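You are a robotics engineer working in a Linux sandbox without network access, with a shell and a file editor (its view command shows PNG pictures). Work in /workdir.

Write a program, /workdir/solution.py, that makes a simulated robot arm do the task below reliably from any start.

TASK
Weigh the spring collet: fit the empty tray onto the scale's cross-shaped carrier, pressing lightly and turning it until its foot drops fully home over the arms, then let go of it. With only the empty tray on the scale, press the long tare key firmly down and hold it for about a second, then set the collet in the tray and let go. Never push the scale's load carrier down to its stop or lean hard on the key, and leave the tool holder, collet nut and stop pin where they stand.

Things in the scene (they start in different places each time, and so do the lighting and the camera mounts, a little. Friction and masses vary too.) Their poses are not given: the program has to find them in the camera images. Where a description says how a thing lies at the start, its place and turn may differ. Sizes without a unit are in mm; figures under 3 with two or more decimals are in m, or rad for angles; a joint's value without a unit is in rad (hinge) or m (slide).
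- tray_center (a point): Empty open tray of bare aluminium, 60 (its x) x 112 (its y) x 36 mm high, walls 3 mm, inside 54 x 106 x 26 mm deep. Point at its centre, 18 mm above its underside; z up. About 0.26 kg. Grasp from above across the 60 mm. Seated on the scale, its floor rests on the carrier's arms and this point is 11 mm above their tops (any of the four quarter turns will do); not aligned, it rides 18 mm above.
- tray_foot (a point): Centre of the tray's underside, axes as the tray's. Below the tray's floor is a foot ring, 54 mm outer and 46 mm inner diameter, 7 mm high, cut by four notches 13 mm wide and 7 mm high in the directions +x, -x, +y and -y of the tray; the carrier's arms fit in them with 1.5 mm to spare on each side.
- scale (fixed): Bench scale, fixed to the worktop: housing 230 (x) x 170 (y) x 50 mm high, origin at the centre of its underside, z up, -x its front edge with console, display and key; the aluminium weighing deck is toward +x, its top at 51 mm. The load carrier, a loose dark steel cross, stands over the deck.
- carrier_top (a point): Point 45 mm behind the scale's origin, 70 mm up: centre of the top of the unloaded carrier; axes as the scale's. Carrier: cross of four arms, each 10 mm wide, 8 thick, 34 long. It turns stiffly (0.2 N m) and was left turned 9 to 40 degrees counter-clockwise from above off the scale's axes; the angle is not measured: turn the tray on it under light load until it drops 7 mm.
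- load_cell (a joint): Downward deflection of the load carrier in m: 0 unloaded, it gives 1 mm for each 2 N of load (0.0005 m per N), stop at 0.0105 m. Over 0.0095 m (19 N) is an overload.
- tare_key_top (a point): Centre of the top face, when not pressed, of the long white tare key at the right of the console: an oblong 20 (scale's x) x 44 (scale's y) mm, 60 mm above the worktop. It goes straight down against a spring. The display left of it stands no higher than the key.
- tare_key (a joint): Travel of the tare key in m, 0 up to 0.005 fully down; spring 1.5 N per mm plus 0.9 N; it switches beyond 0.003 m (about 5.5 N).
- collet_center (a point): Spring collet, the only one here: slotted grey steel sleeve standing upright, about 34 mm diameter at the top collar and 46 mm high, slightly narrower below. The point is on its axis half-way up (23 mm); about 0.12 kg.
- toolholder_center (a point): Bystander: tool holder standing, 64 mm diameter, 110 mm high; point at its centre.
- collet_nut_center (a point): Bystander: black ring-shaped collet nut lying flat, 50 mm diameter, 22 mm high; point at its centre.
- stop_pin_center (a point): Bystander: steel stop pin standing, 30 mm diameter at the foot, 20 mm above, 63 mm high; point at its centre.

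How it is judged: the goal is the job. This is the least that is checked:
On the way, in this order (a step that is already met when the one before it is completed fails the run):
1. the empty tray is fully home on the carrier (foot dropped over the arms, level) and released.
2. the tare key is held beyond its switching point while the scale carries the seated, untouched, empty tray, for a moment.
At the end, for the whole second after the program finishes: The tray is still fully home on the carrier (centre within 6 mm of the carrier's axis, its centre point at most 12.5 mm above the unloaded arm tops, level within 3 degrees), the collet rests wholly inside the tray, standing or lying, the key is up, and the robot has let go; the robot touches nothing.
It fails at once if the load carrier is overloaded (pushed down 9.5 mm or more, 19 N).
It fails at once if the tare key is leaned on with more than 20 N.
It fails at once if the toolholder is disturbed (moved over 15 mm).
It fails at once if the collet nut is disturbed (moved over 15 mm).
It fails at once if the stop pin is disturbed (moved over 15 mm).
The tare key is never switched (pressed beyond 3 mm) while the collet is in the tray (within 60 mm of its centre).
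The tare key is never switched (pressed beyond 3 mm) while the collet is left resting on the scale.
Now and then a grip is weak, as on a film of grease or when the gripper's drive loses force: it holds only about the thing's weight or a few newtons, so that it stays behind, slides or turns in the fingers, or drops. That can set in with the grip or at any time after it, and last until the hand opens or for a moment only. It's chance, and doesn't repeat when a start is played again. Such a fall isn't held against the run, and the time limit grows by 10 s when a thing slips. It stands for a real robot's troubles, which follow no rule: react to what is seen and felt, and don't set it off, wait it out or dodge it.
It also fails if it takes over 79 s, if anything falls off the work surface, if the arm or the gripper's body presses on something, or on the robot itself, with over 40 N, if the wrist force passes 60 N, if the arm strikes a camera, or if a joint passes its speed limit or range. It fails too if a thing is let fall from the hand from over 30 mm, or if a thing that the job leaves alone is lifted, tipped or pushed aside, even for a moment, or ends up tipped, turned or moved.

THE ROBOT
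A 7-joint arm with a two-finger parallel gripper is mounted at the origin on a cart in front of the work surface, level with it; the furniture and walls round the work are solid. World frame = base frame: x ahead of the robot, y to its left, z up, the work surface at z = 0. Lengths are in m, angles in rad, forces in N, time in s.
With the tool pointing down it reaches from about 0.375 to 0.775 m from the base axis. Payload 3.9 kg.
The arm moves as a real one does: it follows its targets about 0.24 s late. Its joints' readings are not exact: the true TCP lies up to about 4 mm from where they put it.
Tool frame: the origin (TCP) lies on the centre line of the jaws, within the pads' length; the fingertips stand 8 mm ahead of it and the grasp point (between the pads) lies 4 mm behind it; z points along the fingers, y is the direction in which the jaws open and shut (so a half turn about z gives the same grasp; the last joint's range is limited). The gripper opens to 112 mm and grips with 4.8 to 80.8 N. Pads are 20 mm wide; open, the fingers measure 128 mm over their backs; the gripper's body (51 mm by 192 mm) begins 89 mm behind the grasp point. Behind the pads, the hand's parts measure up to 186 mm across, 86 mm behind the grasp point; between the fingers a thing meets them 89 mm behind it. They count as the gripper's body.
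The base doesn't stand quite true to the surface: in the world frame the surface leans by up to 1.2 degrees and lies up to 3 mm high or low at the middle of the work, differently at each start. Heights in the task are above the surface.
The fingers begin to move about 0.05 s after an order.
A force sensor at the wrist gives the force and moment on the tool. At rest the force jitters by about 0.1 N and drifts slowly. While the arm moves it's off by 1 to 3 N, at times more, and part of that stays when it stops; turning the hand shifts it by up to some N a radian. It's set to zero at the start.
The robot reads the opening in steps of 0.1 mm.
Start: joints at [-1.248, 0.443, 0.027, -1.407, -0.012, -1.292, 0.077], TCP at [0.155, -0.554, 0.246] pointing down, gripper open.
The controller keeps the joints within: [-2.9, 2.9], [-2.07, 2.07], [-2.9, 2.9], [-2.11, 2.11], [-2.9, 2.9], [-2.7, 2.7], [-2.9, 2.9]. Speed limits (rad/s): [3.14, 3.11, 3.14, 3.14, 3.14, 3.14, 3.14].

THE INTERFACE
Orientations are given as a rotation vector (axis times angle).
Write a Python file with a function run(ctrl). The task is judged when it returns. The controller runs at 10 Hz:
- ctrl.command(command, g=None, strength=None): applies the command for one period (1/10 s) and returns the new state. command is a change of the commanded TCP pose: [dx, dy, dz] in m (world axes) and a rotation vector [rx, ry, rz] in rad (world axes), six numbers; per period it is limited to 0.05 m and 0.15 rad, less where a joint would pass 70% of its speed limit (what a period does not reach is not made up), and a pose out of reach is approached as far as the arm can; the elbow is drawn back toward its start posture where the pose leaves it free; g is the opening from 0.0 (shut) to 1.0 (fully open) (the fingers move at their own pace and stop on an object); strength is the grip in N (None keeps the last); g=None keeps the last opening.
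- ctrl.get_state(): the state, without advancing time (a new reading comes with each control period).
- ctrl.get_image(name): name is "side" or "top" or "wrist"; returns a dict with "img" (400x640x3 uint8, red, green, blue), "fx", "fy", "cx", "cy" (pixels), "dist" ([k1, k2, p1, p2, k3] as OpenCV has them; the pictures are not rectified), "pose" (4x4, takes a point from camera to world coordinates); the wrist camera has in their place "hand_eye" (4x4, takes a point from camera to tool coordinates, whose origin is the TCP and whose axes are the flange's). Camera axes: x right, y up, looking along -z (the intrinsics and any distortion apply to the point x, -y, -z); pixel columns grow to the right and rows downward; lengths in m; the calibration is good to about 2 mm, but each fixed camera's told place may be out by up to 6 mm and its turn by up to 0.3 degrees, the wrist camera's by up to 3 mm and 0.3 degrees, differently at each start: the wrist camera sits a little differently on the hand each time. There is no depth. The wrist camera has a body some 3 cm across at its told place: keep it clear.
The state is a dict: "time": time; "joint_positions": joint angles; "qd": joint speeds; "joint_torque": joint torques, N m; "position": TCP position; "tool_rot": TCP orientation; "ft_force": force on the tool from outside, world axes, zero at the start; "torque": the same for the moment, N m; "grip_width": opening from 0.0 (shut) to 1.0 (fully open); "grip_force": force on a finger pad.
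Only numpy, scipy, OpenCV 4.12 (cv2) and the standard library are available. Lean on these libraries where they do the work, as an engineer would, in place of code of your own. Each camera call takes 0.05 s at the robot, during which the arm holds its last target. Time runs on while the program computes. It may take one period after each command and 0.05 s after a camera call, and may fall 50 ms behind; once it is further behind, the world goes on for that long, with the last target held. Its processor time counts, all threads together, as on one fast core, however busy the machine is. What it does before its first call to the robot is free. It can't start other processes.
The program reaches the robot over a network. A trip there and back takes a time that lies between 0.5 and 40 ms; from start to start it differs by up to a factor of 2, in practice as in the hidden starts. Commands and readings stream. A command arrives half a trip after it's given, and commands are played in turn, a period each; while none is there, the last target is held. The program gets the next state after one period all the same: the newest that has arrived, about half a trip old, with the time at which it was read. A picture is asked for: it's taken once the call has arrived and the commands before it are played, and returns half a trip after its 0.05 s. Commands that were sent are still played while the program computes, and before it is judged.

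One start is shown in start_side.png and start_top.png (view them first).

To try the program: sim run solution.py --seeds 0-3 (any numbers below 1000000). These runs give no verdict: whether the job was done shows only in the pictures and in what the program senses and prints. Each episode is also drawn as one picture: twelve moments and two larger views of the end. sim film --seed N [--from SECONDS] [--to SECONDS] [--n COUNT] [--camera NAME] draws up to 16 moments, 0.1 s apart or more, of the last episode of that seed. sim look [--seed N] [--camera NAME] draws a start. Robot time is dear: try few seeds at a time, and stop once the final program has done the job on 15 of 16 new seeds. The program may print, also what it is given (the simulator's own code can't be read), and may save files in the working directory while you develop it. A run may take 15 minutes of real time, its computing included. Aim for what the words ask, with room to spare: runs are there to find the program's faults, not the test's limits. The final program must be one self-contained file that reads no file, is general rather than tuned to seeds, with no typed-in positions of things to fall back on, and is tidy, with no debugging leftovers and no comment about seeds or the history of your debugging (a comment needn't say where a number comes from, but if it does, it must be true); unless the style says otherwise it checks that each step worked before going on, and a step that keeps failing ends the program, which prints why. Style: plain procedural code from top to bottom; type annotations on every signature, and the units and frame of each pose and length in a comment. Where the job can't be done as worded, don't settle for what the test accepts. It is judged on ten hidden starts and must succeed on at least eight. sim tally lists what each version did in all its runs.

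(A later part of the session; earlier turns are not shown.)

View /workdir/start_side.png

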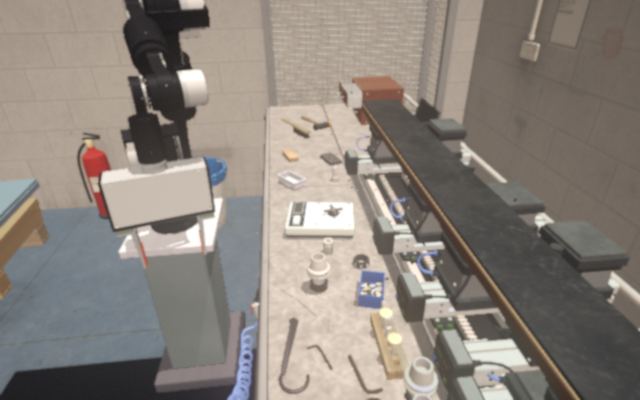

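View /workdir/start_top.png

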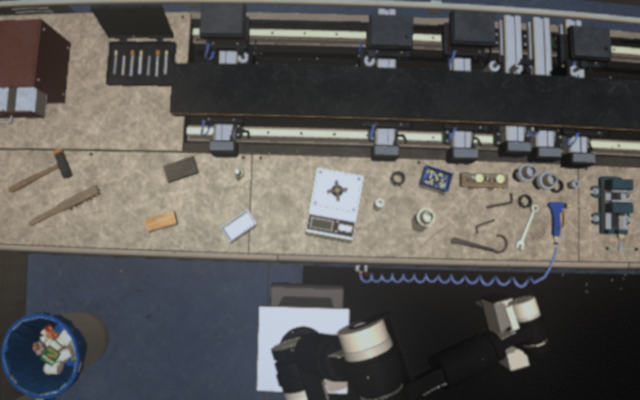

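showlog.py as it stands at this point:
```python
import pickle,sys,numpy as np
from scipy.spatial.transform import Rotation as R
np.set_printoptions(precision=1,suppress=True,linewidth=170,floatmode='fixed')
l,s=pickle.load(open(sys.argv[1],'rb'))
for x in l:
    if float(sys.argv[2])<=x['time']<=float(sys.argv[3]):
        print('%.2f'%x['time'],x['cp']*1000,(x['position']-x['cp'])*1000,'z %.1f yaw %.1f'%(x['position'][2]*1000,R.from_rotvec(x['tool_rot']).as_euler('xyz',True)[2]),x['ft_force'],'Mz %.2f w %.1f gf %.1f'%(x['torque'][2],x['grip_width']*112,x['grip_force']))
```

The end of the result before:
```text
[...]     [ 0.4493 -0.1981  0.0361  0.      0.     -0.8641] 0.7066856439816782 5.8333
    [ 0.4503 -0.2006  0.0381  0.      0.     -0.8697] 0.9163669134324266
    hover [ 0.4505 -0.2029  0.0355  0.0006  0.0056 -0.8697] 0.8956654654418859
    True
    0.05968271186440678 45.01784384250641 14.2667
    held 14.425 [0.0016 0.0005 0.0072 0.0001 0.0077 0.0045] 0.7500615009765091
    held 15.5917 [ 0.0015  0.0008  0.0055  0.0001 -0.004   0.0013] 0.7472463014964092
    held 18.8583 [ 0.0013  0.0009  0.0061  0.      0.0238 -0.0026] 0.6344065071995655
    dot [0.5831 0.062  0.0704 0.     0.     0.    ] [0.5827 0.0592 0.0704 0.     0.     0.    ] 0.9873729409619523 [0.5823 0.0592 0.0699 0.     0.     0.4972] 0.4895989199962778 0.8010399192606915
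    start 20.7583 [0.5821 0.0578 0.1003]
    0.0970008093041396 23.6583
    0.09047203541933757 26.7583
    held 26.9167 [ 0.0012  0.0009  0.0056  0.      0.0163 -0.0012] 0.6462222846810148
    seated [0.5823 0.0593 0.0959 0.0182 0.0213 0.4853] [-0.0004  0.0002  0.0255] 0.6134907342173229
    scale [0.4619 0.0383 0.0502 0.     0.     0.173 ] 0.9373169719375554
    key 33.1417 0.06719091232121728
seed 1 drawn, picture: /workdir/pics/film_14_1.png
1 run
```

```bash
cd /workdir; python3 showlog.py d/e1.pkl 7 40; python3 -c "
import pickle,cv2,numpy as np
l,s=pickle.load(open('d/e1.pkl','rb'));print(len(s))
ims=[x['img'][:330,:,::-1] for x in s[3:12]]
cv2.imwrite('m.png',np.vstack([np.hstack(ims[i:i+3]) for i in (0,3,6)]))"
```

View /workdir/m.png

```text
7.44 [474.3 313.8 396.8] [0.8 5.8 3.9] z 400.7 yaw -0.0 [-0.0  1.0  0.1] Mz 0.01 w 2.5 gf 0.0
7.54 [472.0 295.4 387.2] [ 3.1 23.0 13.1] z 400.3 yaw -0.2 [-0.3  1.2  1.7] Mz 0.02 w 13.0 gf 0.0
7.64 [468.3 264.6 371.2] [ 6.0 48.7 22.3] z 393.5 yaw -0.7 [0.5 1.5 0.3] Mz 0.01 w 25.3 gf 0.0
7.74 [463.8 227.7 351.9] [ 7.7 72.6 32.4] z 384.4 yaw -2.0 [-0.1  1.6  1.5] Mz 0.02 w 37.7 gf 0.0
7.84 [459.4 190.8 332.7] [ 9.8 85.8 39.5] z 372.1 yaw -4.4 [-0.3  2.6  1.0] Mz 0.03 w 50.2 gf 0.0
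7.94 [454.9 153.8 313.5] [11.6 91.5 43.3] z 356.8 yaw -7.6 [0.8 1.0 1.4] Mz 0.02 w 62.6 gf 0.0
8.04 [450.4 116.9 294.2] [12.9 93.7 45.3] z 339.6 yaw -11.1 [-0.4  1.4 -0.6] Mz 0.02 w 73.5 gf 0.0
8.14 [445.9  80.0 275.0] [13.8 94.5 46.2] z 321.2 yaw -14.8 [0.4 0.9 0.5] Mz 0.02 w 75.7 gf 0.0
8.24 [441.5  43.1 255.8] [14.3 94.7 46.6] z 302.4 yaw -18.6 [-0.1  1.2 -0.5] Mz 0.02 w 76.0 gf 0.0
8.34 [437.0   6.1 236.5] [14.8 94.7 46.8] z 283.3 yaw -22.4 [ 0.0  0.0 -0.2] Mz 0.02 w 76.0 gf 0.0
8.44 [432.5 -30.8 217.3] [15.1 94.7 46.9] z 264.2 yaw -26.2 [ 0.2  0.7 -1.0] Mz 0.01 w 76.0 gf 0.0
8.54 [428.1 -67.7 198.1] [15.5 94.8 49.3] z 247.4 yaw -30.0 [-0.1  1.1 -0.5] Mz 0.01 w 76.0 gf 0.0
8.64 [ 423.6 -104.7  178.8] [16.1 94.9 50.8] z 229.6 yaw -33.8 [-0.2  0.6  0.1] Mz 0.01 w 76.0 gf 0.0
8.74 [ 419.9 -135.4  162.8] [15.8 89.0 47.7] z 210.5 yaw -37.6 [ 0.4 -0.2 -0.7] Mz 0.01 w 76.0 gf 0.0
8.84 [ 417.6 -153.9  153.2] [13.8 72.0 38.9] z 192.1 yaw -41.3 [ 0.7 -1.1  0.0] Mz 0.01 w 76.0 gf 0.0
8.94 [ 416.9 -160.0  150.0] [10.0 47.7 26.1] z 176.1 yaw -44.4 [-0.5 -0.5 -1.2] Mz 0.01 w 76.0 gf 0.0
9.04 [ 416.9 -160.0  150.0] [ 6.1 25.7 14.6] z 164.6 yaw -46.7 [ 0.4 -1.1 -1.0] Mz -0.00 w 76.0 gf 0.0
9.14 [ 416.9 -160.0  150.0] [ 3.7 12.9  7.9] z 157.9 yaw -48.1 [ 0.1 -0.2 -0.1] Mz 0.00 w 76.0 gf 0.0
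9.24 [ 416.9 -160.0  150.0] [2.2 6.5 4.3] z 154.3 yaw -48.8 [ 0.5  0.2 -0.1] Mz 0.01 w 76.0 gf 0.0
9.34 [ 416.9 -160.0  150.0] [1.2 2.9 2.7] z 152.7 yaw -49.1 [ 0.1  0.0 -0.0] Mz 0.00 w 76.0 gf 0.0
9.44 [ 416.9 -160.0  150.0] [0.4 0.6 2.0] z 152.0 yaw -49.4 [0.2 0.2 0.2] Mz 0.00 w 76.0 gf 0.0
9.54 [ 416.9 -160.0  150.0] [-0.4 -0.9  1.6] z 151.6 yaw -49.6 [0.2 0.4 0.1] Mz 0.00 w 76.0 gf 0.0
9.64 [ 416.9 -160.0  150.0] [-0.4 -1.0  1.2] z 151.2 yaw -49.7 [0.2 0.2 0.0] Mz 0.01 w 76.0 gf 0.0
9.81 [ 416.9 -160.0  150.0] [0.1 0.2 0.6] z 150.6 yaw -49.6 [0.2 0.2 0.3] Mz 0.00 w 76.0 gf 0.0
9.91 [ 418.7 -162.3  145.5] [-1.8  2.3  5.0] z 150.4 yaw -49.6 [-0.1  0.3 -0.0] Mz 0.00 w 76.0 gf 0.0
10.01 [ 424.3 -169.0  131.8] [-6.7  8.3 17.9] z 149.7 yaw -49.6 [0.2 0.5 0.7] Mz 0.01 w 76.0 gf 0.0
10.11 [ 433.6 -180.3  109.1] [-14.1  16.8  35.7] z 144.8 yaw -49.6 [0.1 0.8 1.3] Mz 0.00 w 76.0 gf 0.0
10.21 [ 442.9 -191.5   86.3] [-20.5  21.8  46.3] z 132.7 yaw -49.4 [-0.3  0.1  1.2] Mz 0.01 w 76.0 gf 0.0
10.31 [ 448.5 -198.3   72.7] [-20.0  20.5  42.5] z 115.1 yaw -49.5 [ 1.1 -0.2  0.4] Mz 0.00 w 76.0 gf 0.0
10.41 [ 450.3 -200.6   68.1] [-15.0  14.0  28.7] z 96.8 yaw -49.6 [ 0.6 -0.2 -0.6] Mz 0.00 w 76.0 gf 0.0
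10.51 [ 450.3 -200.6   68.1] [-10.2   7.2  14.0] z 82.1 yaw -49.7 [ 0.8 -0.6 -1.1] Mz 0.01 w 76.0 gf 0.0
10.61 [ 450.3 -200.6   68.1] [-6.2  3.2  6.0] z 74.1 yaw -49.8 [ 0.9 -0.1 -0.9] Mz 0.01 w 76.0 gf 0.0
10.71 [ 450.3 -200.6   68.1] [-3.1  1.2  3.0] z 71.1 yaw -49.8 [0.4 0.0 0.0] Mz 0.00 w 76.0 gf 0.0
10.81 [ 450.3 -200.6   68.1] [-1.4  0.3  2.1] z 70.2 yaw -49.8 [ 0.2  0.3 -0.1] Mz 0.01 w 76.0 gf 0.0
10.91 [ 450.3 -200.6   68.1] [-0.4  0.3  1.6] z 69.7 yaw -49.8 [0.4 0.4 0.1] Mz 0.00 w 76.0 gf 0.0
11.01 [ 450.3 -200.6   68.1] [0.1 0.4 1.3] z 69.4 yaw -49.8 [ 0.2  0.3 -0.1] Mz 0.01 w 76.0 gf 0.0
11.11 [ 450.3 -200.6   68.1] [0.4 0.6 1.0] z 69.1 yaw -49.9 [0.2 0.4 0.0] Mz 0.01 w 76.0 gf 0.0
11.21 [ 450.3 -200.7   67.9] [0.7 0.4 1.1] z 69.1 yaw -49.9 [0.2 0.2 0.1] Mz 0.00 w 76.0 gf 0.0
11.31 [ 450.1 -200.7   67.8] [0.9 0.1 1.2] z 68.9 yaw -49.9 [ 0.2  0.3 -0.0] Mz 0.01 w 76.0 gf 0.0
11.41 [ 450.0 -200.7   67.6] [ 1.3 -0.3  1.2] z 68.8 yaw -49.8 [ 0.4  0.3 -0.1] Mz 0.01 w 76.0 gf 0.0
11.51 [ 449.8 -200.6   67.5] [ 1.8 -0.7  1.3] z 68.8 yaw -49.8 [ 0.4  0.1 -0.0] Mz 0.00 w 76.0 gf 0.0
11.61 [ 449.5 -200.5   67.3] [ 2.3 -1.1  1.3] z 68.6 yaw -49.8 [ 0.2  0.3 -0.0] Mz 0.01 w 76.0 gf 0.0
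11.71 [ 449.2 -200.3   67.2] [ 2.2 -1.2  1.0] z 68.2 yaw -49.8 [ 0.3  0.0 -0.1] Mz 0.01 w 76.0 gf 0.0
11.81 [ 449.0 -200.1   67.2] [ 1.2 -0.9  0.2] z 67.4 yaw -49.8 [ 0.1  0.3 -0.1] Mz 0.01 w 76.0 gf 0.0
11.91 [ 449.1 -200.0   67.4] [ 0.3 -0.7 -0.6] z 66.8 yaw -49.8 [0.2 0.3 0.1] Mz 0.01 w 76.0 gf 0.0
12.01 [ 449.2 -200.0   67.6] [-0.4 -0.5 -1.3] z 66.3 yaw -49.8 [0.5 0.0 0.0] Mz 0.01 w 76.0 gf 0.0
12.11 [ 449.5 -200.0   68.0] [-1.0 -0.3 -2.0] z 66.1 yaw -49.8 [ 0.2  0.1 -0.3] Mz 0.01 w 76.0 gf 0.0
12.21 [ 449.9 -200.0   68.4] [-1.0 -0.3 -1.6] z 66.8 yaw -49.8 [0.3 0.4 0.2] Mz 0.01 w 76.0 gf 0.0
12.31 [ 450.2 -200.1   68.7] [-0.7 -0.3 -1.0] z 67.7 yaw -49.8 [0.3 0.3 0.2] Mz 0.00 w 76.0 gf 0.0
12.41 [ 450.3 -200.1   68.8] [-0.4 -0.3 -0.5] z 68.3 yaw -49.8 [0.1 0.2 0.2] Mz 0.01 w 76.0 gf 0.0
12.57 [ 450.4 -200.1   68.7] [-0.1 -0.4  0.0] z 68.8 yaw -49.8 [0.2 0.3 0.3] Mz 0.01 w 76.0 gf 0.0
12.67 [ 450.4 -200.1   67.6] [-0.3 -0.3  1.2] z 68.8 yaw -49.8 [0.1 0.4 0.4] Mz 0.01 w 76.0 gf 0.0
12.77 [ 450.4 -200.1   64.3] [-0.4 -0.2  4.5] z 68.8 yaw -49.8 [0.0 0.3 0.3] Mz 0.01 w 76.0 gf 0.0
12.87 [ 450.4 -200.1   58.7] [-0.3 -0.2  9.9] z 68.6 yaw -49.8 [0.2 0.4 0.1] Mz 0.00 w 76.0 gf 0.0
12.97 [ 450.4 -200.1   52.1] [ 1.2 -0.5 16.4] z 68.5 yaw -49.8 [0.2 0.5 0.9] Mz 0.00 w 76.0 gf 0.0
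13.07 [ 450.4 -200.1   45.4] [ 2.4 -1.1 19.4] z 64.8 yaw -49.8 [0.4 0.3 0.6] Mz 0.01 w 76.0 gf 0.0
13.17 [ 450.4 -200.1   38.7] [ 1.4 -0.8 18.9] z 57.6 yaw -49.8 [0.2 0.6 0.5] Mz -0.00 w 76.0 gf 0.0
13.27 [ 450.4 -200.1   33.2] [ 0.6 -0.8 16.8] z 50.0 yaw -49.8 [0.6 0.7 0.0] Mz 0.00 w 76.0 gf 0.0
13.37 [ 450.4 -200.1   29.9] [ 0.2 -0.9 13.2] z 43.1 yaw -49.8 [0.4 0.5 0.2] Mz 0.01 w 76.0 gf 0.0
13.47 [ 450.4 -200.1   28.7] [-0.0 -0.9  8.6] z 37.4 yaw -49.8 [0.2 0.1 0.0] Mz 0.01 w 76.0 gf 0.0
13.57 [ 450.4 -200.1   28.7] [-0.3 -1.0  4.7] z 33.4 yaw -49.8 [ 0.3  0.1 -0.0] Mz 0.01 w 76.0 gf 0.0
13.67 [ 450.4 -200.1   28.7] [-0.2 -0.9  2.5] z 31.2 yaw -49.8 [ 0.5  0.3 -0.1] Mz 0.01 w 76.0 gf 0.0
13.77 [ 450.4 -200.1   28.7] [-0.1 -0.6  1.5] z 30.3 yaw -49.8 [ 0.4  0.4 -0.2] Mz 0.01 w 76.0 gf 0.0
13.87 [ 450.4 -200.1   28.7] [ 0.1 -0.6  1.2] z 30.0 yaw -49.8 [ 0.4  0.5 -0.2] Mz 0.01 w 76.0 gf 0.0
13.97 [ 450.4 -200.1   28.7] [ 0.2 -0.5  1.0] z 29.7 yaw -49.8 [ 0.2  0.4 -0.2] Mz 0.01 w 73.9 gf 0.0
14.07 [ 450.4 -200.1   28.7] [ 0.1 -0.4  0.8] z 29.6 yaw -49.8 [-0.2 -0.1 -0.3] Mz -0.02 w 63.4 gf 0.0
14.17 [ 450.4 -200.1   28.7] [ 0.1 -0.3  0.8] z 29.5 yaw -49.8 [-0.4  0.4  3.2] Mz 0.01 w 59.7 gf 45.0
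14.27 [ 450.4 -200.1   28.7] [ 0.1 -0.3  0.8] z 29.5 yaw -49.8 [-0.8  0.4  6.2] Mz 0.02 w 59.7 gf 45.0
14.43 [ 450.4 -200.1   28.7] [ 0.1 -0.3  0.8] z 29.5 yaw -49.9 [-1.1  0.5 10.0] Mz 0.01 w 59.7 gf 45.0
14.53 [ 450.4 -200.1   30.0] [ 0.2 -0.3 -0.5] z 29.5 yaw -49.9 [-1.4  0.6 12.0] Mz 0.02 w 59.7 gf 45.0
14.62 [ 450.4 -200.1   33.7] [ 0.2 -0.4 -4.3] z 29.5 yaw -49.9 [-1.3  0.6 13.7] Mz 0.02 w 59.7 gf 45.1
14.72 [ 450.4 -200.1   38.7] [ 0.2 -0.3 -9.3] z 29.5 yaw -49.9 [-1.1  0.4 14.0] Mz 0.04 w 59.7 gf 45.1
14.82 [ 450.4 -200.1   42.5] [ -0.5   0.2 -12.8] z 29.7 yaw -50.0 [ 0.2  0.2 -2.7] Mz 0.01 w 59.7 gf 45.0
14.93 [ 450.4 -200.1   43.7] [ -2.7   1.4 -11.6] z 32.1 yaw -50.0 [ 0.0  0.4 -2.6] Mz 0.00 w 59.7 gf 45.0
15.03 [ 450.4 -200.1   43.7] [-3.3  1.3 -7.3] z 36.5 yaw -49.9 [-0.1 -0.0 -2.3] Mz 0.01 w 59.7 gf 45.0
15.12 [ 450.4 -200.1   43.7] [-1.8  0.6 -3.4] z 40.4 yaw -49.9 [ 0.2  0.0 -2.0] Mz 0.01 w 59.7 gf 45.0
15.22 [ 450.4 -200.1   43.7] [-0.9 -0.0 -1.2] z 42.5 yaw -49.9 [ 0.3  0.3 -2.5] Mz 0.00 w 59.7 gf 45.0
15.32 [ 450.4 -200.1   43.7] [-0.6 -0.2 -0.3] z 43.5 yaw -49.9 [ 0.3  0.3 -2.6] Mz 0.01 w 59.7 gf 45.0
15.43 [ 450.4 -200.1   43.7] [-0.3 -0.1  0.1] z 43.9 yaw -49.8 [ 0.3  0.1 -2.2] Mz 0.01 w 59.7 gf 45.0
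15.59 [ 450.4 -200.1   43.7] [0.1 0.3 0.4] z 44.2 yaw -49.8 [ 0.2  0.2 -2.5] Mz 0.01 w 59.7 gf 45.0
15.69 [ 450.4 -200.1   47.7] [ 0.1  0.0 -3.4] z 44.3 yaw -49.8 [ 0.2  0.2 -2.7] Mz 0.00 w 59.7 gf 45.0
15.79 [ 450.4 -200.1   59.6] [ -0.2  -0.2 -14.3] z 45.3 yaw -49.8 [ 0.2  0.3 -3.1] Mz 0.01 w 59.7 gf 45.0
15.89 [ 450.4 -200.1   79.4] [ -0.4  -0.1 -29.9] z 49.4 yaw -49.8 [ 0.1  0.2 -3.6] Mz 0.00 w 59.7 gf 45.0
15.99 [ 450.4 -200.1   99.2] [ -0.3   0.0 -39.8] z 59.3 yaw -49.8 [ 0.1  0.0 -3.2] Mz 0.00 w 59.7 gf 45.0
16.09 [ 450.4 -200.1  111.1] [  0.4  -0.0 -36.7] z 74.4 yaw -49.8 [-0.3 -0.2 -2.8] Mz 0.01 w 59.7 gf 45.0
16.19 [ 450.4 -200.1  115.0] [  1.2  -0.2 -24.7] z 90.3 yaw -49.8 [ 0.0  0.2 -2.1] Mz 0.01 w 59.7 gf 45.0
16.29 [ 451.3 -196.8  115.0] [  0.6  -3.7 -12.3] z 102.8 yaw -49.8 [ 0.4  0.5 -1.4] Mz -0.00 w 59.7 gf 45.0
16.39 [ 453.8 -186.7  115.0] [ -2.3 -13.8  -5.1] z 109.9 yaw -49.7 [ 0.4  0.3 -1.8] Mz 0.01 w 59.7 gf 45.0
16.49 [ 458.0 -170.0  115.0] [ -7.1 -29.1  -1.7] z 113.3 yaw -48.6 [-0.8 -0.7 -2.3] Mz -0.00 w 59.7 gf 45.0
16.59 [ 463.0 -149.9  115.0] [ -8.0 -42.1   1.0] z 116.0 yaw -45.5 [ 0.1 -0.4 -2.0] Mz -0.00 w 59.7 gf 45.0
16.69 [ 468.0 -129.8  115.0] [ -8.7 -47.9   1.8] z 116.8 yaw -40.7 [ 0.8 -0.2 -2.2] Mz 0.00 w 59.7 gf 45.0
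16.79 [ 473.0 -109.7  115.0] [ -9.9 -50.6   2.0] z 117.0 yaw -34.8 [ 0.0  0.3 -2.4] Mz 0.00 w 59.7 gf 45.0
16.89 [478.0 -89.6 115.0] [-10.5 -51.8   2.2] z 117.2 yaw -28.3 [ 0.7  0.3 -2.2] Mz 0.00 w 59.7 gf 45.0
16.99 [483.0 -69.4 115.0] [-10.8 -52.4   2.3] z 117.3 yaw -21.5 [-0.2  0.6 -1.6] Mz 0.02 w 59.7 gf 45.0
17.09 [488.0 -49.3 115.0] [-10.8 -52.7   2.3] z 117.3 yaw -14.5 [ 0.2  0.7 -2.5] Mz 0.01 w 59.7 gf 45.0
17.19 [493.1 -29.2 115.0] [-10.3 -52.8   2.4] z 117.4 yaw -7.5 [ 0.3  1.4 -3.3] Mz 0.02 w 59.7 gf 45.0
17.29 [498.1  -9.1 115.0] [ -9.7 -52.8   2.4] z 117.4 yaw -0.4 [ 0.7  0.3 -2.4] Mz 0.01 w 59.7 gf 45.0
17.39 [502.2   7.6 115.0] [ -9.0 -49.5   2.1] z 117.2 yaw 6.7 [ 0.7  0.2 -3.2] Mz 0.01 w 59.7 gf 45.0
17.49 [504.8  17.7 115.0] [ -8.7 -40.1   2.1] z 117.1 yaw 13.4 [ 0.1  0.9 -3.0] Mz 0.01 w 59.7 gf 45.0
17.59 [505.6  21.0 115.0] [ -5.3 -26.8   3.6] z 118.6 yaw 19.1 [ 0.1  2.1 -2.5] Mz 0.02 w 59.7 gf 45.0
17.69 [505.6  21.0 115.0] [ -2.0 -14.8   4.9] z 119.9 yaw 23.2 [ 0.5  2.3 -2.0] Mz 0.02 w 59.7 gf 45.0
17.79 [505.6  21.0 115.0] [-0.5 -7.9  4.9] z 119.9 yaw 25.6 [ 0.3  1.0 -2.1] Mz 0.03 w 59.7 gf 45.0
17.89 [505.6  21.0 115.0] [ 0.2 -3.0  3.6] z 118.6 yaw 27.1 [ 0.4  1.5 -2.0] Mz 0.02 w 59.7 gf 45.0
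17.99 [505.6  21.0 115.0] [ 0.7 -0.5  2.3] z 117.3 yaw 27.9 [ 0.1  1.6 -2.4] Mz 0.01 w 59.7 gf 45.0
18.09 [505.6  21.0 115.0] [ 0.5 -0.8  1.5] z 116.5 yaw 28.1 [ 0.2  0.9 -2.3] Mz 0.01 w 59.7 gf 45.0
18.19 [505.6  21.0 115.0] [ 0.3 -0.8  1.0] z 116.0 yaw 28.1 [ 0.2  0.9 -2.1] Mz 0.01 w 59.7 gf 45.0
18.29 [505.6  21.0 115.0] [ 0.2 -0.7  0.8] z 115.8 yaw 28.1 [ 0.2  0.9 -2.3] Mz 0.02 w 59.7 gf 45.0
18.39 [505.5  21.1 114.7] [ 0.1 -0.5  1.0] z 115.7 yaw 28.1 [ 0.2  0.9 -2.3] Mz 0.01 w 59.7 gf 45.0
18.49 [505.5  21.1 114.5] [ 0.1 -0.5  1.2] z 115.6 yaw 28.1 [-0.0  1.0 -2.1] Mz 0.02 w 59.7 gf 45.0
18.59 [505.5  21.1 114.2] [-0.1 -0.5  1.2] z 115.4 yaw 28.1 [ 0.0  1.0 -2.3] Mz 0.02 w 59.7 gf 45.0
18.69 [505.5  21.1 114.0] [-0.3 -0.5  1.2] z 115.3 yaw 28.1 [ 0.2  0.9 -2.2] Mz 0.02 w 59.7 gf 45.0
18.86 [505.5  21.1 114.0] [-0.6 -0.5  0.8] z 114.9 yaw 28.1 [ 0.1  0.9 -2.2] Mz 0.02 w 59.7 gf 45.0
18.96 [508.7  22.7 113.9] [-3.8 -2.0  0.8] z 114.8 yaw 28.0 [ 0.1  0.8 -2.4] Mz 0.01 w 59.7 gf 45.0
19.06 [518.2  27.3 113.7] [-12.3  -6.3   1.1] z 114.8 yaw 27.9 [-0.5  0.7 -2.5] Mz 0.01 w 59.7 gf 45.0
19.16 [534.2  35.1 113.2] [-23.7 -12.3   1.6] z 114.9 yaw 27.5 [-1.2  0.2 -2.5] Mz 0.02 w 59.7 gf 45.0
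19.26 [553.3  44.4 112.7] [-34.1 -17.7   2.2] z 114.9 yaw 26.5 [-0.2  0.2 -2.5] Mz 0.03 w 59.7 gf 45.0
19.36 [569.2  52.2 112.3] [-37.2 -19.2   2.3] z 114.6 yaw 25.0 [-0.2  0.7 -2.6] Mz 0.02 w 59.7 gf 45.0
19.46 [578.7  56.9 112.0] [-31.6 -16.4   1.8] z 113.9 yaw 23.2 [ 0.6  0.7 -2.2] Mz 0.02 w 59.7 gf 45.0
19.56 [581.9  58.4 111.9] [-20.6 -10.7   1.1] z 113.1 yaw 21.6 [ 0.8  1.1 -2.5] Mz 0.02 w 59.7 gf 45.0
19.66 [581.9  58.4 110.9] [-10.4  -5.4   1.4] z 112.3 yaw 20.4 [ 0.1  1.2 -2.2] Mz 0.02 w 59.7 gf 45.0
19.76 [581.9  58.4 108.9] [-4.9 -2.6  2.9] z 111.8 yaw 19.7 [ 0.7  1.0 -2.2] Mz 0.01 w 59.7 gf 45.0
19.86 [581.9  58.4 106.9] [-2.2 -1.4  4.3] z 111.2 yaw 19.3 [ 0.4  0.9 -2.4] Mz 0.02 w 59.7 gf 45.0
19.96 [581.9  58.4 105.9] [-1.4 -1.0  4.2] z 110.1 yaw 19.1 [ 0.2  1.1 -2.2] Mz 0.02 w 59.7 gf 45.0
20.06 [581.9  58.4 105.9] [-1.6 -1.0  2.8] z 108.8 yaw 19.0 [-0.3  1.1 -2.3] Mz 0.01 w 59.7 gf 45.0
20.16 [581.9  58.4 105.9] [-1.7 -0.9  1.6] z 107.6 yaw 18.9 [-0.1  1.2 -2.3] Mz 0.02 w 59.7 gf 45.0
20.26 [581.9  58.4 105.9] [-0.9 -0.7  1.1] z 107.1 yaw 18.8 [ 0.1  1.1 -2.4] Mz 0.02 w 59.7 gf 45.0
20.36 [581.9  58.4 105.9] [-0.5 -0.5  0.9] z 106.9 yaw 18.8 [-0.1  1.1 -2.5] Mz 0.02 w 59.7 gf 45.0
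20.46 [581.9  58.4 105.9] [-0.3 -0.5  0.8] z 106.8 yaw 18.8 [ 0.2  1.0 -2.5] Mz 0.01 w 59.7 gf 45.0
20.56 [581.9  58.4 105.9] [-0.2 -0.4  0.8] z 106.7 yaw 18.8 [ 0.1  0.9 -2.4] Mz 0.01 w 59.7 gf 45.0
20.66 [581.9  58.4 105.9] [-0.1 -0.4  0.7] z 106.7 yaw 18.9 [ 0.1  0.8 -2.3] Mz 0.02 w 59.7 gf 45.0
20.76 [581.9  58.4 105.9] [-0.0 -0.4  0.7] z 106.6 yaw 18.9 [ 0.1  0.8 -2.1] Mz 0.01 w 59.7 gf 45.0
20.86 [581.9  58.4 105.5] [ 0.0 -0.3  1.2] z 106.6 yaw 18.9 [ 0.1  0.7 -2.3] Mz 0.01 w 59.7 gf 45.0
20.96 [581.9  58.4 105.0] [ 0.0 -0.3  1.5] z 106.4 yaw 18.9 [ 0.1  0.9 -2.3] Mz 0.01 w 59.7 gf 45.0
21.06 [581.9  58.4 104.5] [ 0.1 -0.4  1.7] z 106.2 yaw 18.9 [ 0.1  0.8 -2.1] Mz 0.01 w 59.7 gf 45.0
21.16 [581.9  58.3 104.0] [ 0.0 -0.3  1.8] z 105.7 yaw 18.9 [ 0.2  0.9 -2.3] Mz 0.01 w 59.7 gf 45.0
21.26 [581.9  58.3 103.5] [ 0.1 -0.3  1.8] z 105.3 yaw 18.9 [ 0.2  1.0 -2.4] Mz 0.02 w 59.7 gf 45.0
21.36 [581.9  58.3 103.0] [ 0.1 -0.3  1.8] z 104.8 yaw 18.9 [ 0.1  1.0 -2.3] Mz 0.02 w 59.7 gf 45.0
21.46 [581.9  58.3 102.5] [ 0.1 -0.3  1.9] z 104.4 yaw 18.9 [ 0.0  1.1 -2.1] Mz 0.01 w 59.7 gf 45.0
21.56 [581.9  58.3 102.0] [ 0.2 -0.3  1.9] z 103.9 yaw 18.9 [ 0.2  1.0 -2.1] Mz 0.01 w 59.7 gf 45.0
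21.66 [581.9  58.3 101.5] [ 0.3 -0.3  1.9] z 103.5 yaw 18.9 [ 0.1  1.1 -2.1] Mz 0.02 w 59.7 gf 45.0
21.76 [581.8  58.3 101.0] [ 0.3 -0.3  2.0] z 103.0 yaw 18.9 [ 0.1  1.1 -2.1] Mz 0.02 w 59.7 gf 45.0
21.86 [581.8  58.3 100.6] [ 0.4 -0.2  2.0] z 102.6 yaw 18.9 [ 0.1  1.2 -2.0] Mz 0.02 w 59.7 gf 45.0
21.96 [581.8  58.2 100.1] [ 0.6 -0.3  2.1] z 102.2 yaw 18.9 [-0.0  1.0 -2.3] Mz 0.01 w 59.7 gf 45.0
22.06 [581.7  58.2  99.6] [ 0.7 -0.2  2.2] z 101.8 yaw 18.9 [ 0.1  1.0 -2.3] Mz 0.02 w 59.7 gf 45.0
22.16 [581.6  58.2  99.1] [ 0.9 -0.2  2.3] z 101.4 yaw 18.9 [ 0.2  1.1 -2.3] Mz 0.02 w 59.7 gf 45.0
22.26 [581.5  58.2  98.6] [ 1.1 -0.2  2.4] z 101.0 yaw 18.9 [ 0.3  1.1 -2.2] Mz 0.02 w 59.7 gf 45.0
22.36 [581.4  58.2  98.1] [ 1.4 -0.2  2.5] z 100.6 yaw 18.9 [ 0.1  1.0 -2.1] Mz 0.02 w 59.7 gf 45.0
22.46 [581.3  58.2  97.6] [ 1.6 -0.1  2.6] z 100.2 yaw 18.9 [ 0.2  0.9 -2.2] Mz 0.01 w 59.7 gf 45.0
22.56 [581.1  58.2  97.1] [ 2.0 -0.1  2.8] z 99.9 yaw 18.9 [ 0.3  1.0 -1.9] Mz 0.02 w 59.7 gf 45.0
< truncated lines 150-154 >
...8.9 [ 0.1  1.3 -1.0] Mz 0.02 w 59.7 gf 45.0
23.16 [581.2  58.2  94.5] [ 0.1 -0.3  1.9] z 96.4 yaw 18.9 [ 0.1  1.1 -0.3] Mz 0.02 w 59.7 gf 45.0
23.26 [581.3  58.2  94.2] [-0.0 -0.3  1.8] z 96.0 yaw 18.9 [0.1 1.3 0.3] Mz 0.01 w 59.7 gf 45.0
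23.36 [581.4  58.2  94.0] [-0.1 -0.4  1.5] z 95.5 yaw 18.9 [-0.1  1.3  1.1] Mz 0.02 w 59.7 gf 45.0
23.46 [581.5  58.2  93.9] [-0.2 -0.4  1.3] z 95.2 yaw 18.9 [0.0 1.3 1.6] Mz 0.02 w 59.7 gf 45.0
23.56 [581.6  58.2  93.8] [-0.3 -0.4  1.1] z 94.9 yaw 18.9 [0.1 1.4 2.0] Mz 0.02 w 59.7 gf 45.0
23.66 [581.7  58.2  93.8] [-0.4 -0.5  0.9] z 94.6 yaw 18.9 [0.4 1.3 2.5] Mz 0.03 w 59.7 gf 45.0
23.76 [581.8  58.3  93.8] [-0.5 -0.5  0.6] z 94.3 yaw 18.9 [0.8 1.5 2.9] Mz 0.03 w 59.7 gf 45.0
23.86 [581.9  58.3  93.9] [-0.8 -0.5  0.3] z 94.2 yaw 18.9 [0.8 1.4 3.2] Mz 0.03 w 59.7 gf 45.0
23.96 [582.0  58.3  94.0] [-1.0 -0.5  0.1] z 94.0 yaw 19.1 [0.8 2.0 3.2] Mz 0.02 w 59.7 gf 45.0
24.06 [582.2  58.3  94.1] [-1.2 -0.5 -0.1] z 94.0 yaw 19.5 [-0.1  1.9  3.1] Mz 0.00 w 59.7 gf 45.0
24.16 [582.3  58.3  94.2] [-1.3 -0.5 -0.2] z 94.0 yaw 20.1 [-0.7  2.0  3.4] Mz 0.00 w 59.7 gf 45.0
24.26 [582.5  58.3  94.3] [-1.5  0.0 -0.3] z 94.0 yaw 20.8 [-0.2  0.3  3.7] Mz 0.03 w 59.7 gf 45.0
24.36 [582.7  58.2  94.5] [-1.5  1.3 -0.7] z 93.7 yaw 21.6 [-0.9  0.7  3.7] Mz 0.00 w 59.7 gf 45.0
24.46 [582.8  58.0  94.6] [-0.8  1.6 -0.6] z 94.0 yaw 22.3 [-0.9  1.3  3.5] Mz 0.02 w 59.7 gf 45.0
24.56 [582.8  57.7  94.7] [-0.4  1.4 -0.6] z 94.1 yaw 23.1 [-0.5  1.6  2.6] Mz 0.01 w 59.7 gf 45.0
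24.66 [582.8  57.5  94.8] [-0.1  0.9 -0.8] z 94.0 yaw 23.8 [ 0.5  1.6 -2.2] Mz 0.03 w 59.7 gf 45.0
24.76 [582.7  57.4  94.3] [-0.1  0.5 -0.4] z 93.9 yaw 24.5 [ 0.7  1.9 -2.3] Mz 0.05 w 59.7 gf 45.0
24.86 [582.7  57.4  93.8] [-0.1  0.2  0.0] z 93.8 yaw 25.3 [ 0.3  1.5 -2.0] Mz 0.03 w 59.7 gf 45.0
24.96 [582.6  57.4  93.3] [ 0.1 -0.2  0.5] z 93.8 yaw 26.0 [ 0.1  1.6 -2.4] Mz 0.03 w 59.7 gf 45.0
25.06 [582.5  57.5  92.8] [ 0.4 -0.4  0.9] z 93.7 yaw 26.8 [-0.1  1.4 -2.3] Mz 0.02 w 59.7 gf 45.0
25.16 [582.4  57.6  92.3] [ 0.7 -0.6  1.3] z 93.7 yaw 27.5 [ 0.2  1.2 -2.1] Mz 0.02 w 59.7 gf 45.0
25.26 [582.3  57.7  91.8] [ 0.9 -0.7  1.8] z 93.6 yaw 28.1 [ 0.1  1.2 -2.1] Mz 0.02 w 59.7 gf 45.0
25.36 [582.1  57.9  91.3] [ 0.7 -0.9  2.1] z 93.4 yaw 28.4 [ 0.3  1.4 -2.5] Mz 0.02 w 59.7 gf 45.0
25.46 [582.0  58.0  90.8] [ 0.4 -1.0  2.0] z 92.8 yaw 28.5 [ 0.0  1.0 -2.3] Mz 0.02 w 59.7 gf 45.0
25.56 [582.0  58.1  90.3] [ 0.6 -1.1  2.1] z 92.4 yaw 28.6 [ 0.1  1.1 -2.4] Mz 0.02 w 59.7 gf 45.0
25.66 [581.9  58.2  89.8] [ 0.8 -1.2  2.4] z 92.2 yaw 28.7 [ 0.1  1.1 -2.3] Mz 0.02 w 59.7 gf 45.0
25.76 [581.8  58.3  89.3] [ 1.0 -1.8  2.8] z 92.1 yaw 28.7 [-0.1  1.7 -2.2] Mz 0.00 w 59.7 gf 45.0
25.86 [581.7  58.5  88.8] [ 1.0 -2.0  3.2] z 92.0 yaw 28.6 [-0.0  1.4 -2.2] Mz 0.01 w 59.7 gf 45.0
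25.96 [581.6  58.7  88.3] [ 1.1 -1.8  3.7] z 92.0 yaw 28.6 [ 0.2  1.1 -2.2] Mz 0.02 w 59.7 gf 45.0
26.06 [581.6  58.8  87.8] [ 1.1 -1.2  4.1] z 91.9 yaw 28.6 [ 0.5  0.9 -2.3] Mz 0.01 w 59.7 gf 45.0
26.16 [581.5  58.9  87.3] [ 1.0 -0.8  3.8] z 91.1 yaw 28.6 [-0.0  1.0 -2.3] Mz 0.02 w 59.7 gf 45.0
26.26 [581.4  58.8  86.8] [ 0.7 -0.5  3.0] z 89.9 yaw 28.6 [ 0.5  1.0 -0.7] Mz 0.02 w 59.7 gf 45.0
26.36 [581.4  58.8  86.5] [ 0.7 -0.3  2.5] z 89.1 yaw 28.7 [0.6 1.0 0.6] Mz 0.02 w 59.7 gf 45.0
26.46 [581.4  58.7  86.3] [ 0.6 -0.3  2.1] z 88.4 yaw 28.6 [0.7 0.9 1.8] Mz 0.02 w 59.7 gf 45.0
26.56 [581.4  58.6  86.3] [ 0.6 -0.2  1.7] z 88.0 yaw 28.6 [0.8 0.9 2.5] Mz 0.02 w 59.7 gf 45.0
26.66 [581.5  58.5  86.3] [ 0.5 -0.1  1.4] z 87.7 yaw 28.6 [1.0 1.1 3.3] Mz 0.02 w 59.7 gf 45.0
26.76 [581.5  58.4  86.4] [0.4 0.0 1.0] z 87.4 yaw 28.6 [0.9 1.3 3.7] Mz 0.01 w 59.7 gf 45.0
26.92 [581.5  58.4  86.4] [ 0.2 -0.1  0.8] z 87.2 yaw 28.6 [0.9 1.5 4.1] Mz 0.02 w 59.7 gf 45.0
27.02 [581.6  58.3  86.9] [ 0.1 -0.1  0.3] z 87.1 yaw 28.6 [0.9 1.6 4.2] Mz 0.01 w 59.7 gf 45.0
27.12 [581.6  58.3  87.3] [-0.1 -0.1 -0.2] z 87.1 yaw 28.6 [0.9 1.6 4.2] Mz 0.01 w 59.7 gf 45.0
27.22 [581.7  58.2  87.7] [-0.3 -0.2 -0.6] z 87.1 yaw 28.6 [0.9 1.6 4.1] Mz 0.01 w 59.7 gf 45.0
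27.32 [581.8  58.2  88.2] [-0.5 -0.2 -1.0] z 87.1 yaw 28.6 [0.8 1.7 4.1] Mz 0.00 w 59.7 gf 45.0
27.42 [582.0  58.2  88.6] [-0.6 -0.3 -1.4] z 87.2 yaw 28.6 [0.8 1.8 4.0] Mz 0.01 w 59.7 gf 45.0
27.52 [582.1  58.1  89.0] [-1.0 -0.3 -1.8] z 87.2 yaw 28.6 [2.0 1.9 4.0] Mz -0.02 w 59.7 gf 45.0
27.62 [582.1  58.1  89.0] [-1.2 -0.4 -1.4] z 87.6 yaw 28.6 [0.3 1.2 0.1] Mz 0.02 w 61.7 gf 0.0
27.72 [582.1  58.1  89.0] [-1.6 -0.9 -1.1] z 87.9 yaw 28.6 [ 0.0  1.1 -0.0] Mz 0.02 w 72.0 gf 0.0
27.82 [582.1  58.1  89.0] [-1.0 -0.6 -0.6] z 88.3 yaw 28.6 [0.1 1.2 0.3] Mz 0.02 w 75.5 gf 0.0
27.92 [582.1  58.1  89.0] [-0.6 -0.4 -0.3] z 88.7 yaw 28.6 [ 0.1  1.2 -0.0] Mz 0.02 w 76.0 gf 0.0
28.02 [582.1  58.1  94.0] [-0.4 -0.4 -5.1] z 89.0 yaw 28.6 [0.2 1.2 0.1] Mz 0.02 w 76.0 gf 0.0
28.12 [582.1  58.1 109.2] [ -0.7  -0.5 -19.8] z 89.4 yaw 28.6 [ 0.3  1.2 -0.0] Mz 0.02 w 76.0 gf 0.0
28.22 [582.1  58.1 129.4] [ -1.7  -0.6 -36.8] z 92.6 yaw 28.6 [ 0.1  1.4 -1.1] Mz 0.02 w 76.0 gf 0.0
28.32 [582.1  58.1 144.6] [ -1.3  -0.5 -40.2] z 104.4 yaw 28.6 [ 0.2  0.7 -0.7] Mz 0.02 w 76.0 gf 0.0
28.42 [582.1  58.1 149.6] [ -0.1  -0.4 -28.7] z 120.9 yaw 28.6 [0.1 0.8 0.6] Mz 0.02 w 76.0 gf 0.0
28.52 [578.5  56.3 150.4] [  4.1   1.4 -15.7] z 134.7 yaw 28.6 [0.8 1.0 1.2] Mz 0.02 w 76.0 gf 0.0
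28.62 [567.6  50.6 152.8] [14.0  6.9 -9.5] z 143.3 yaw 28.7 [0.3 1.0 0.5] Mz 0.02 w 76.0 gf 0.0
28.72 [553.2  43.1 155.9] [26.4 13.8 -6.7] z 149.2 yaw 28.7 [1.0 1.5 0.7] Mz 0.02 w 76.0 gf 0.0
28.82 [542.3  37.5 158.2] [29.0 15.5 -5.4] z 152.8 yaw 28.8 [ 0.7  1.5 -0.0] Mz 0.02 w 76.0 gf 0.0
28.92 [538.7  35.6 159.0] [20.8 11.9 -3.5] z 155.6 yaw 28.8 [-0.5  0.8  0.2] Mz 0.02 w 76.0 gf 0.0
29.02 [538.7  35.6 159.0] [11.2  7.4 -0.9] z 158.2 yaw 28.8 [-0.0  1.0  0.1] Mz 0.02 w 76.0 gf 0.0
29.12 [538.7  35.6 159.0] [5.5 3.9 0.5] z 159.6 yaw 28.7 [ 0.1  1.1 -0.0] Mz 0.02 w 76.0 gf 0.0
29.22 [538.7  35.6 159.0] [2.7 1.8 0.7] z 159.8 yaw 28.6 [-0.3  1.1 -0.0] Mz 0.02 w 76.0 gf 0.0
29.32 [538.7  35.6 159.0] [1.2 0.7 0.6] z 159.6 yaw 28.5 [-0.1  0.9  0.1] Mz 0.01 w 76.0 gf 0.0
29.42 [538.7  35.6 159.0] [0.6 0.2 0.4] z 159.4 yaw 28.5 [0.1 1.1 0.0] Mz 0.02 w 76.0 gf 0.0
29.52 [538.7  35.6 159.0] [ 0.3 -0.1  0.4] z 159.5 yaw 28.5 [0.2 1.2 0.1] Mz 0.02 w 76.0 gf 0.0
29.68 [538.7  35.6 159.0] [ 0.2 -0.5  0.5] z 159.6 yaw 28.5 [0.3 1.1 0.1] Mz 0.02 w 76.0 gf 0.0
29.77 [533.8  33.4 158.6] [5.0 1.6 1.0] z 159.6 yaw 28.4 [0.1 1.2 0.2] Mz 0.01 w 73.9 gf 0.0
29.88 [519.1  26.8 157.5] [17.8  7.3  1.9] z 159.4 yaw 28.3 [0.8 1.6 0.3] Mz 0.01 w 63.4 gf 0.0
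29.98 [494.6  15.8 155.5] [35.7 14.8  3.1] z 158.6 yaw 27.3 [ 1.0  1.9 -0.0] Mz 0.01 w 51.3 gf 0.0
30.07 [465.1   2.6 153.1] [53.3 21.0  4.3] z 157.5 yaw 25.2 [1.7 1.1 0.3] Mz 0.02 w 38.7 gf 0.0
30.18 [440.6  -8.4 151.2] [58.4 22.8  5.0] z 156.2 yaw 22.1 [0.1 1.6 0.0] Mz 0.02 w 26.3 gf 0.0
30.27 [425.9 -15.0 150.0] [49.8 18.6  4.9] z 154.9 yaw 18.5 [0.2 0.9 0.1] Mz 0.02 w 13.8 gf 0.0
30.38 [421.0 -17.2 149.6] [32.7 10.9  4.1] z 153.7 yaw 15.1 [0.0 0.7 0.2] Mz 0.01 w 2.7 gf 0.0
30.48 [421.0 -17.2 149.6] [16.3  3.8  3.1] z 152.7 yaw 12.6 [-0.0  0.4  0.3] Mz 0.01 w 0.5 gf 0.0
30.57 [421.0 -17.2 149.6] [7.3 0.3 2.3] z 151.9 yaw 11.1 [ 0.2  0.4 -0.1] Mz 0.01 w 0.5 gf 0.0
30.68 [421.0 -17.2 149.6] [ 3.3 -0.5  1.5] z 151.1 yaw 10.5 [0.1 1.0 0.2] Mz 0.02 w 0.5 gf 0.0
30.77 [421.0 -17.2 149.6] [ 1.5 -0.4  0.9] z 150.5 yaw 10.3 [-0.2  1.0  0.1] Mz 0.01 w 0.5 gf 0.0
30.88 [421.0 -17.2 149.6] [ 0.7 -0.3  0.6] z 150.2 yaw 10.2 [0.3 0.9 0.1] Mz 0.02 w 0.5 gf 0.0
30.98 [421.0 -17.2 149.6] [ 0.3 -0.3  0.5] z 150.1 yaw 10.1 [0.5 0.8 0.0] Mz 0.01 w 0.5 gf 0.0
31.14 [421.0 -17.2 149.6] [ 0.1 -0.3  0.6] z 150.2 yaw 10.1 [ 0.3  0.9 -0.0] Mz 0.01 w 0.5 gf 0.0
31.24 [425.1 -16.6 147.3] [-4.0 -0.8  2.9] z 150.2 yaw 10.1 [0.3 0.9 0.1] Mz 0.01 w 0.5 gf 0.0
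31.34 [437.5 -15.0 140.3] [-16.1  -2.4   9.8] z 150.2 yaw 10.1 [0.1 0.8 0.1] Mz 0.01 w 0.5 gf 0.0
31.44 [454.0 -12.8 131.1] [-29.7  -4.1  17.9] z 149.0 yaw 10.0 [-1.1  1.0  1.0] Mz 0.02 w 0.5 gf 0.0
31.54 [466.4 -11.2 124.1] [-31.4  -4.4  20.3] z 144.4 yaw 10.0 [0.2 1.0 0.3] Mz 0.02 w 0.5 gf 0.0
31.64 [470.5 -10.7 121.8] [-22.7  -2.6  14.8] z 136.6 yaw 10.1 [ 0.9  0.8 -0.3] Mz 0.01 w 0.5 gf 0.0
31.74 [470.5 -10.7 119.7] [-12.4  -1.3   9.5] z 129.3 yaw 10.0 [0.5 0.7 0.1] Mz 0.02 w 0.5 gf 0.0
31.84 [470.5 -10.7 113.5] [-6.1 -0.8 11.0] z 124.4 yaw 10.0 [0.6 0.8 0.2] Mz 0.02 w 0.5 gf 0.0
31.94 [470.5 -10.7 103.1] [-2.7 -0.8 17.6] z 120.7 yaw 9.9 [0.2 1.2 0.2] Mz 0.02 w 0.5 gf 0.0
32.04 [470.5 -10.7  90.6] [ 0.7 -0.5 25.3] z 115.9 yaw 9.9 [0.1 0.8 0.3] Mz 0.02 w 0.5 gf 0.0
32.14 [470.5 -10.7  80.1] [ 3.4 -0.3 28.0] z 108.1 yaw 9.8 [0.8 0.9 0.1] Mz 0.02 w 0.5 gf 0.0
32.24 [470.5 -10.7  73.9] [ 2.2 -0.2 23.2] z 97.1 yaw 9.8 [-0.2  0.6  0.0] Mz 0.02 w 0.5 gf 0.0
32.34 [470.5 -10.7  71.8] [ 1.0 -0.3 15.1] z 86.9 yaw 9.8 [-0.0  1.0 -0.1] Mz 0.02 w 0.5 gf 0.0
32.44 [470.5 -10.7  71.8] [ 0.4 -0.3  7.9] z 79.7 yaw 9.9 [ 0.2  1.2 -0.5] Mz 0.02 w 0.5 gf 0.0
32.54 [470.5 -10.7  71.8] [ 0.2 -0.4  4.0] z 75.8 yaw 9.9 [ 0.2  1.0 -0.2] Mz 0.02 w 0.5 gf 0.0
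32.64 [470.5 -10.7  71.8] [ 0.2 -0.4  2.2] z 74.0 yaw 9.9 [ 0.3  0.9 -0.1] Mz 0.02 w 0.5 gf 0.0
32.74 [470.5 -10.7  71.8] [ 0.3 -0.4  1.5] z 73.3 yaw 9.9 [0.2 0.8 0.3] Mz 0.02 w 0.5 gf 0.0
32.84 [470.5 -10.7  71.8] [ 0.2 -0.4  1.2] z 73.0 yaw 9.9 [0.1 0.9 0.2] Mz 0.02 w 0.5 gf 0.0
32.94 [470.5 -10.7  71.8] [ 0.2 -0.3  1.0] z 72.8 yaw 9.9 [0.3 1.0 0.3] Mz 0.01 w 0.5 gf 0.0
33.04 [470.5 -10.7  71.8] [ 0.1 -0.3  0.8] z 72.6 yaw 9.9 [0.1 0.8 0.2] Mz 0.01 w 0.5 gf 0.0
33.14 [470.5 -10.7  71.8] [ 0.1 -0.2  0.8] z 72.6 yaw 9.9 [0.0 0.8 0.2] Mz 0.01 w 0.5 gf 0.0
33.24 [470.5 -10.7  71.2] [ 0.0 -0.2  1.3] z 72.5 yaw 9.9 [0.1 0.8 0.3] Mz 0.01 w 0.5 gf 0.0
33.34 [470.5 -10.7  70.6] [ 0.1 -0.1  1.7] z 72.3 yaw 9.9 [0.1 0.8 0.3] Mz 0.02 w 0.5 gf 0.0
33.44 [470.5 -10.7  70.0] [ 0.0 -0.1  1.9] z 71.9 yaw 9.9 [0.1 0.9 0.2] Mz 0.02 w 0.5 gf 0.0
33.54 [470.5 -10.7  69.4] [ 0.0 -0.1  2.0] z 71.4 yaw 9.9 [-0.0  1.1  0.2] Mz 0.02 w 0.5 gf 0.0
33.64 [470.5 -10.7  68.8] [ 0.0 -0.1  2.0] z 70.9 yaw 9.9 [0.1 0.9 0.3] Mz 0.01 w 0.5 gf 0.0
33.74 [470.5 -10.7  68.2] [-0.0 -0.1  2.0] z 70.2 yaw 9.9 [0.1 1.0 0.1] Mz 0.02 w 0.5 gf 0.0
33.84 [470.5 -10.7  67.6] [ 0.0 -0.1  2.1] z 69.7 yaw 9.9 [0.2 1.1 0.2] Mz 0.03 w 0.5 gf 0.0
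33.94 [470.5 -10.7  67.0] [-0.0 -0.1  2.1] z 69.1 yaw 9.9 [0.1 0.9 0.0] Mz 0.02 w 0.5 gf 0.0
34.04 [470.5 -10.7  66.4] [ 0.0 -0.0  2.1] z 68.5 yaw 9.9 [ 0.2  0.7 -0.0] Mz 0.01 w 0.5 gf 0.0
34.14 [470.5 -10.7  65.8] [-0.0 -0.0  2.1] z 67.9 yaw 9.9 [0.2 0.9 1.1] Mz 0.01 w 0.5 gf 0.5
34.24 [470.5 -10.7  65.2] [-0.0 -0.1  2.2] z 67.4 yaw 9.9 [-0.2  0.9  2.1] Mz 0.01 w 0.5 gf 0.9
34.34 [470.5 -10.7  64.6] [ 0.0 -0.0  2.2] z 66.8 yaw 9.9 [-0.5  0.8  2.8] Mz 0.01 w 0.5 gf 1.3
34.44 [470.5 -10.7  64.0] [-0.0 -0.1  2.2] z 66.2 yaw 9.9 [-0.7  1.7  3.7] Mz 0.00 w 0.5 gf 1.7
34.54 [470.5 -10.7  63.4] [ 0.0 -0.1  2.3] z 65.7 yaw 9.9 [-0.9  2.2  4.7] Mz 0.01 w 0.5 gf 2.2
34.64 [470.5 -10.7  63.3] [-0.1 -0.1  1.8] z 65.1 yaw 9.9 [-1.1  2.4  5.6] Mz -0.00 w 0.5 gf 2.6
34.74 [470.5 -10.7  63.1] [-0.0 -0.1  1.5] z 64.6 yaw 9.9 [-1.3  2.5  6.0] Mz 0.00 w 0.5 gf 3.0
34.84 [470.5 -10.7  63.0] [-0.1 -0.1  1.3] z 64.3 yaw 9.9 [-1.3  2.4  6.5] Mz 0.00 w 0.5 gf 3.2
34.94 [470.5 -10.7  62.8] [-0.1 -0.1  1.3] z 64.1 yaw 9.9 [-1.4  2.5  6.8] Mz 0.00 w 0.5 gf 3.3
35.04 [470.5 -10.7  62.7] [-0.0 -0.1  1.3] z 63.9 yaw 9.9 [-1.4  2.6  7.0] Mz -0.01 w 0.5 gf 3.5
35.14 [470.5 -10.7  62.5] [-0.0 -0.1  1.3] z 63.8 yaw 9.9 [-1.5  2.6  7.4] Mz 0.00 w 0.5 gf 3.6
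35.24 [470.5 -10.7  62.4] [-0.1 -0.1  1.3] z 63.7 yaw 9.9 [-1.7  2.7  7.6] Mz 0.00 w 0.5 gf 3.7
35.34 [470.5 -10.7  62.2] [-0.1 -0.1  1.3] z 63.5 yaw 9.9 [-1.7  2.7  7.8] Mz -0.00 w 0.5 gf 3.8
35.44 [470.5 -10.7  62.1] [-0.0 -0.1  1.3] z 63.4 yaw 9.9 [-1.7  2.7  8.1] Mz 0.00 w 0.5 gf 3.9
35.54 [470.5 -10.7  61.9] [-0.0 -0.1  1.3] z 63.2 yaw 9.9 [-1.8  2.7  8.1] Mz -0.00 w 0.5 gf 4.0
35.64 [470.5 -10.7  61.8] [-0.1 -0.1  1.4] z 63.1 yaw 9.9 [-1.8  2.7  8.4] Mz 0.00 w 0.5 gf 4.1
35.74 [470.5 -10.7  61.6] [-0.1 -0.1  1.4] z 63.0 yaw 9.9 [-2.1  2.8  9.8] Mz 0.00 w 0.5 gf 4.8
35.84 [470.5 -10.7  61.5] [-0.1 -0.1  1.5] z 63.0 yaw 9.9 [-2.4  3.0 11.0] Mz 0.00 w 0.5 gf 5.4
35.94 [470.5 -10.7  61.5] [-0.1 -0.1  1.5] z 62.9 yaw 9.9 [-2.7  3.1 12.5] Mz -0.00 w 0.5 gf 6.1
36.04 [470.5 -10.7  61.5] [-0.1 -0.1  1.4] z 62.9 yaw 9.9 [-2.9  3.2 13.2] Mz -0.00 w 0.5 gf 6.5
36.14 [470.5 -10.7  61.5] [-0.1 -0.1  1.4] z 62.9 yaw 9.9 [-3.0  3.2 13.8] Mz -0.01 w 0.5 gf 6.7
36.24 [470.5 -10.7  61.5] [-0.1 -0.1  1.4] z 62.9 yaw 9.9 [-3.1  3.2 14.2] Mz -0.00 w 0.5 gf 6.9
36.34 [470.5 -10.7  61.5] [-0.1 -0.1  1.4] z 62.8 yaw 9.9 [-3.1  3.2 14.5] Mz -0.00 w 0.5 gf 7.1
36.44 [470.5 -10.7  61.5] [-0.1 -0.1  1.4] z 62.8 yaw 9.9 [-3.3  3.2 14.8] Mz -0.00 w 0.5 gf 7.3
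36.54 [470.5 -10.7  61.5] [-0.1 -0.1  1.4] z 62.9 yaw 9.9 [-3.3  3.3 15.2] Mz -0.00 w 0.5 gf 7.4
36.64 [470.5 -10.7  61.5] [-0.1 -0.1  1.4] z 62.8 yaw 9.9 [-3.3  3.3 15.4] Mz -0.01 w 0.5 gf 7.6
36.74 [470.5 -10.7  61.5] [-0.1 -0.1  1.4] z 62.8 yaw 9.9 [-3.4  3.3 15.7] Mz -0.00 w 0.5 gf 7.7
36.84 [470.5 -10.7  61.5] [-0.1 -0.1  1.4] z 62.8 yaw 9.9 [-3.5  3.3 16.1] Mz 0.00 w 0.5 gf 7.9
36.94 [470.5 -10.7  61.5] [-0.1 -0.1  1.3] z 62.8 yaw 9.9 [-3.6  3.4 16.4] Mz -0.00 w 0.5 gf 8.0
37.04 [470.5 -10.7  61.5] [-0.1 -0.1  1.3] z 62.8 yaw 9.9 [-3.6  3.3 16.7] Mz -0.01 w 0.5 gf 8.2
37.14 [470.5 -10.7  63.2] [-0.1 -0.1 -0.4] z 62.8 yaw 9.9 [-3.7  3.4 17.0] Mz -0.00 w 0.5 gf 8.3
37.24 [470.5 -10.7  66.6] [-0.1 -0.1 -3.8] z 62.8 yaw 9.9 [-3.8  3.6 17.1] Mz -0.01 w 0.5 gf 8.4
37.34 [470.5 -10.7  70.1] [-0.1 -0.1 -7.3] z 62.8 yaw 9.9 [-3.9  4.5 17.0] Mz -0.01 w 0.5 gf 8.3
37.44 [470.5 -10.7  71.8] [-0.1 -0.2 -8.9] z 62.9 yaw 9.9 [ 1.9  5.5 12.5] Mz -0.01 w 0.5 gf 6.2
37.54 [470.5 -10.7  78.3] [ -0.2  -0.2 -14.3] z 64.0 yaw 9.9 [4.8 5.4 6.4] Mz -0.01 w 0.5 gf 3.3
37.64 [470.5 -10.7  97.7] [ -1.3  -0.6 -30.9] z 66.8 yaw 9.9 [3.2 1.4 2.0] Mz 0.01 w 0.5 gf 1.2
37.74 [470.5 -10.7 123.7] [ -4.2  -0.5 -49.0] z 74.6 yaw 9.9 [-0.2  1.0 -1.8] Mz 0.01 w 0.5 gf 0.0
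37.84 [470.5 -10.7 143.1] [ -2.6  -0.3 -52.4] z 90.7 yaw 9.9 [0.3 0.4 0.2] Mz 0.02 w 0.5 gf 0.0
37.94 [470.5 -10.7 149.6] [ -1.4  -0.2 -39.5] z 110.1 yaw 9.9 [-0.3  1.5  0.8] Mz 0.02 w 0.5 gf 0.0
38.04 [470.5 -10.7 149.6] [ -0.7  -0.8 -22.6] z 127.0 yaw 9.8 [-0.2  1.1  0.6] Mz 0.02 w 0.5 gf 0.0
38.14 [470.5 -10.7 149.6] [ -0.6  -1.2 -11.7] z 137.9 yaw 9.8 [-0.3  0.9  0.9] Mz 0.02 w 0.5 gf 0.0
38.24 [470.5 -10.7 149.6] [-0.5 -1.0 -5.7] z 143.9 yaw 9.8 [0.6 0.8 0.2] Mz 0.02 w 0.5 gf 0.0
38.34 [470.5 -10.7 149.6] [-0.4 -0.7 -2.7] z 146.9 yaw 9.9 [0.3 0.7 0.3] Mz 0.01 w 0.5 gf 0.0
38.44 [470.5 -10.7 149.6] [-0.3 -0.4 -1.3] z 148.4 yaw 9.9 [0.2 1.1 0.2] Mz 0.02 w 0.5 gf 0.0
38.54 [470.5 -10.7 149.6] [-0.2 -0.4 -0.4] z 149.2 yaw 9.9 [0.5 1.0 0.1] Mz 0.02 w 0.5 gf 0.0
38.64 [470.5 -10.7 149.6] [-0.2 -0.5  0.1] z 149.7 yaw 9.9 [0.3 1.0 0.1] Mz 0.01 w 0.5 gf 0.0
12
```

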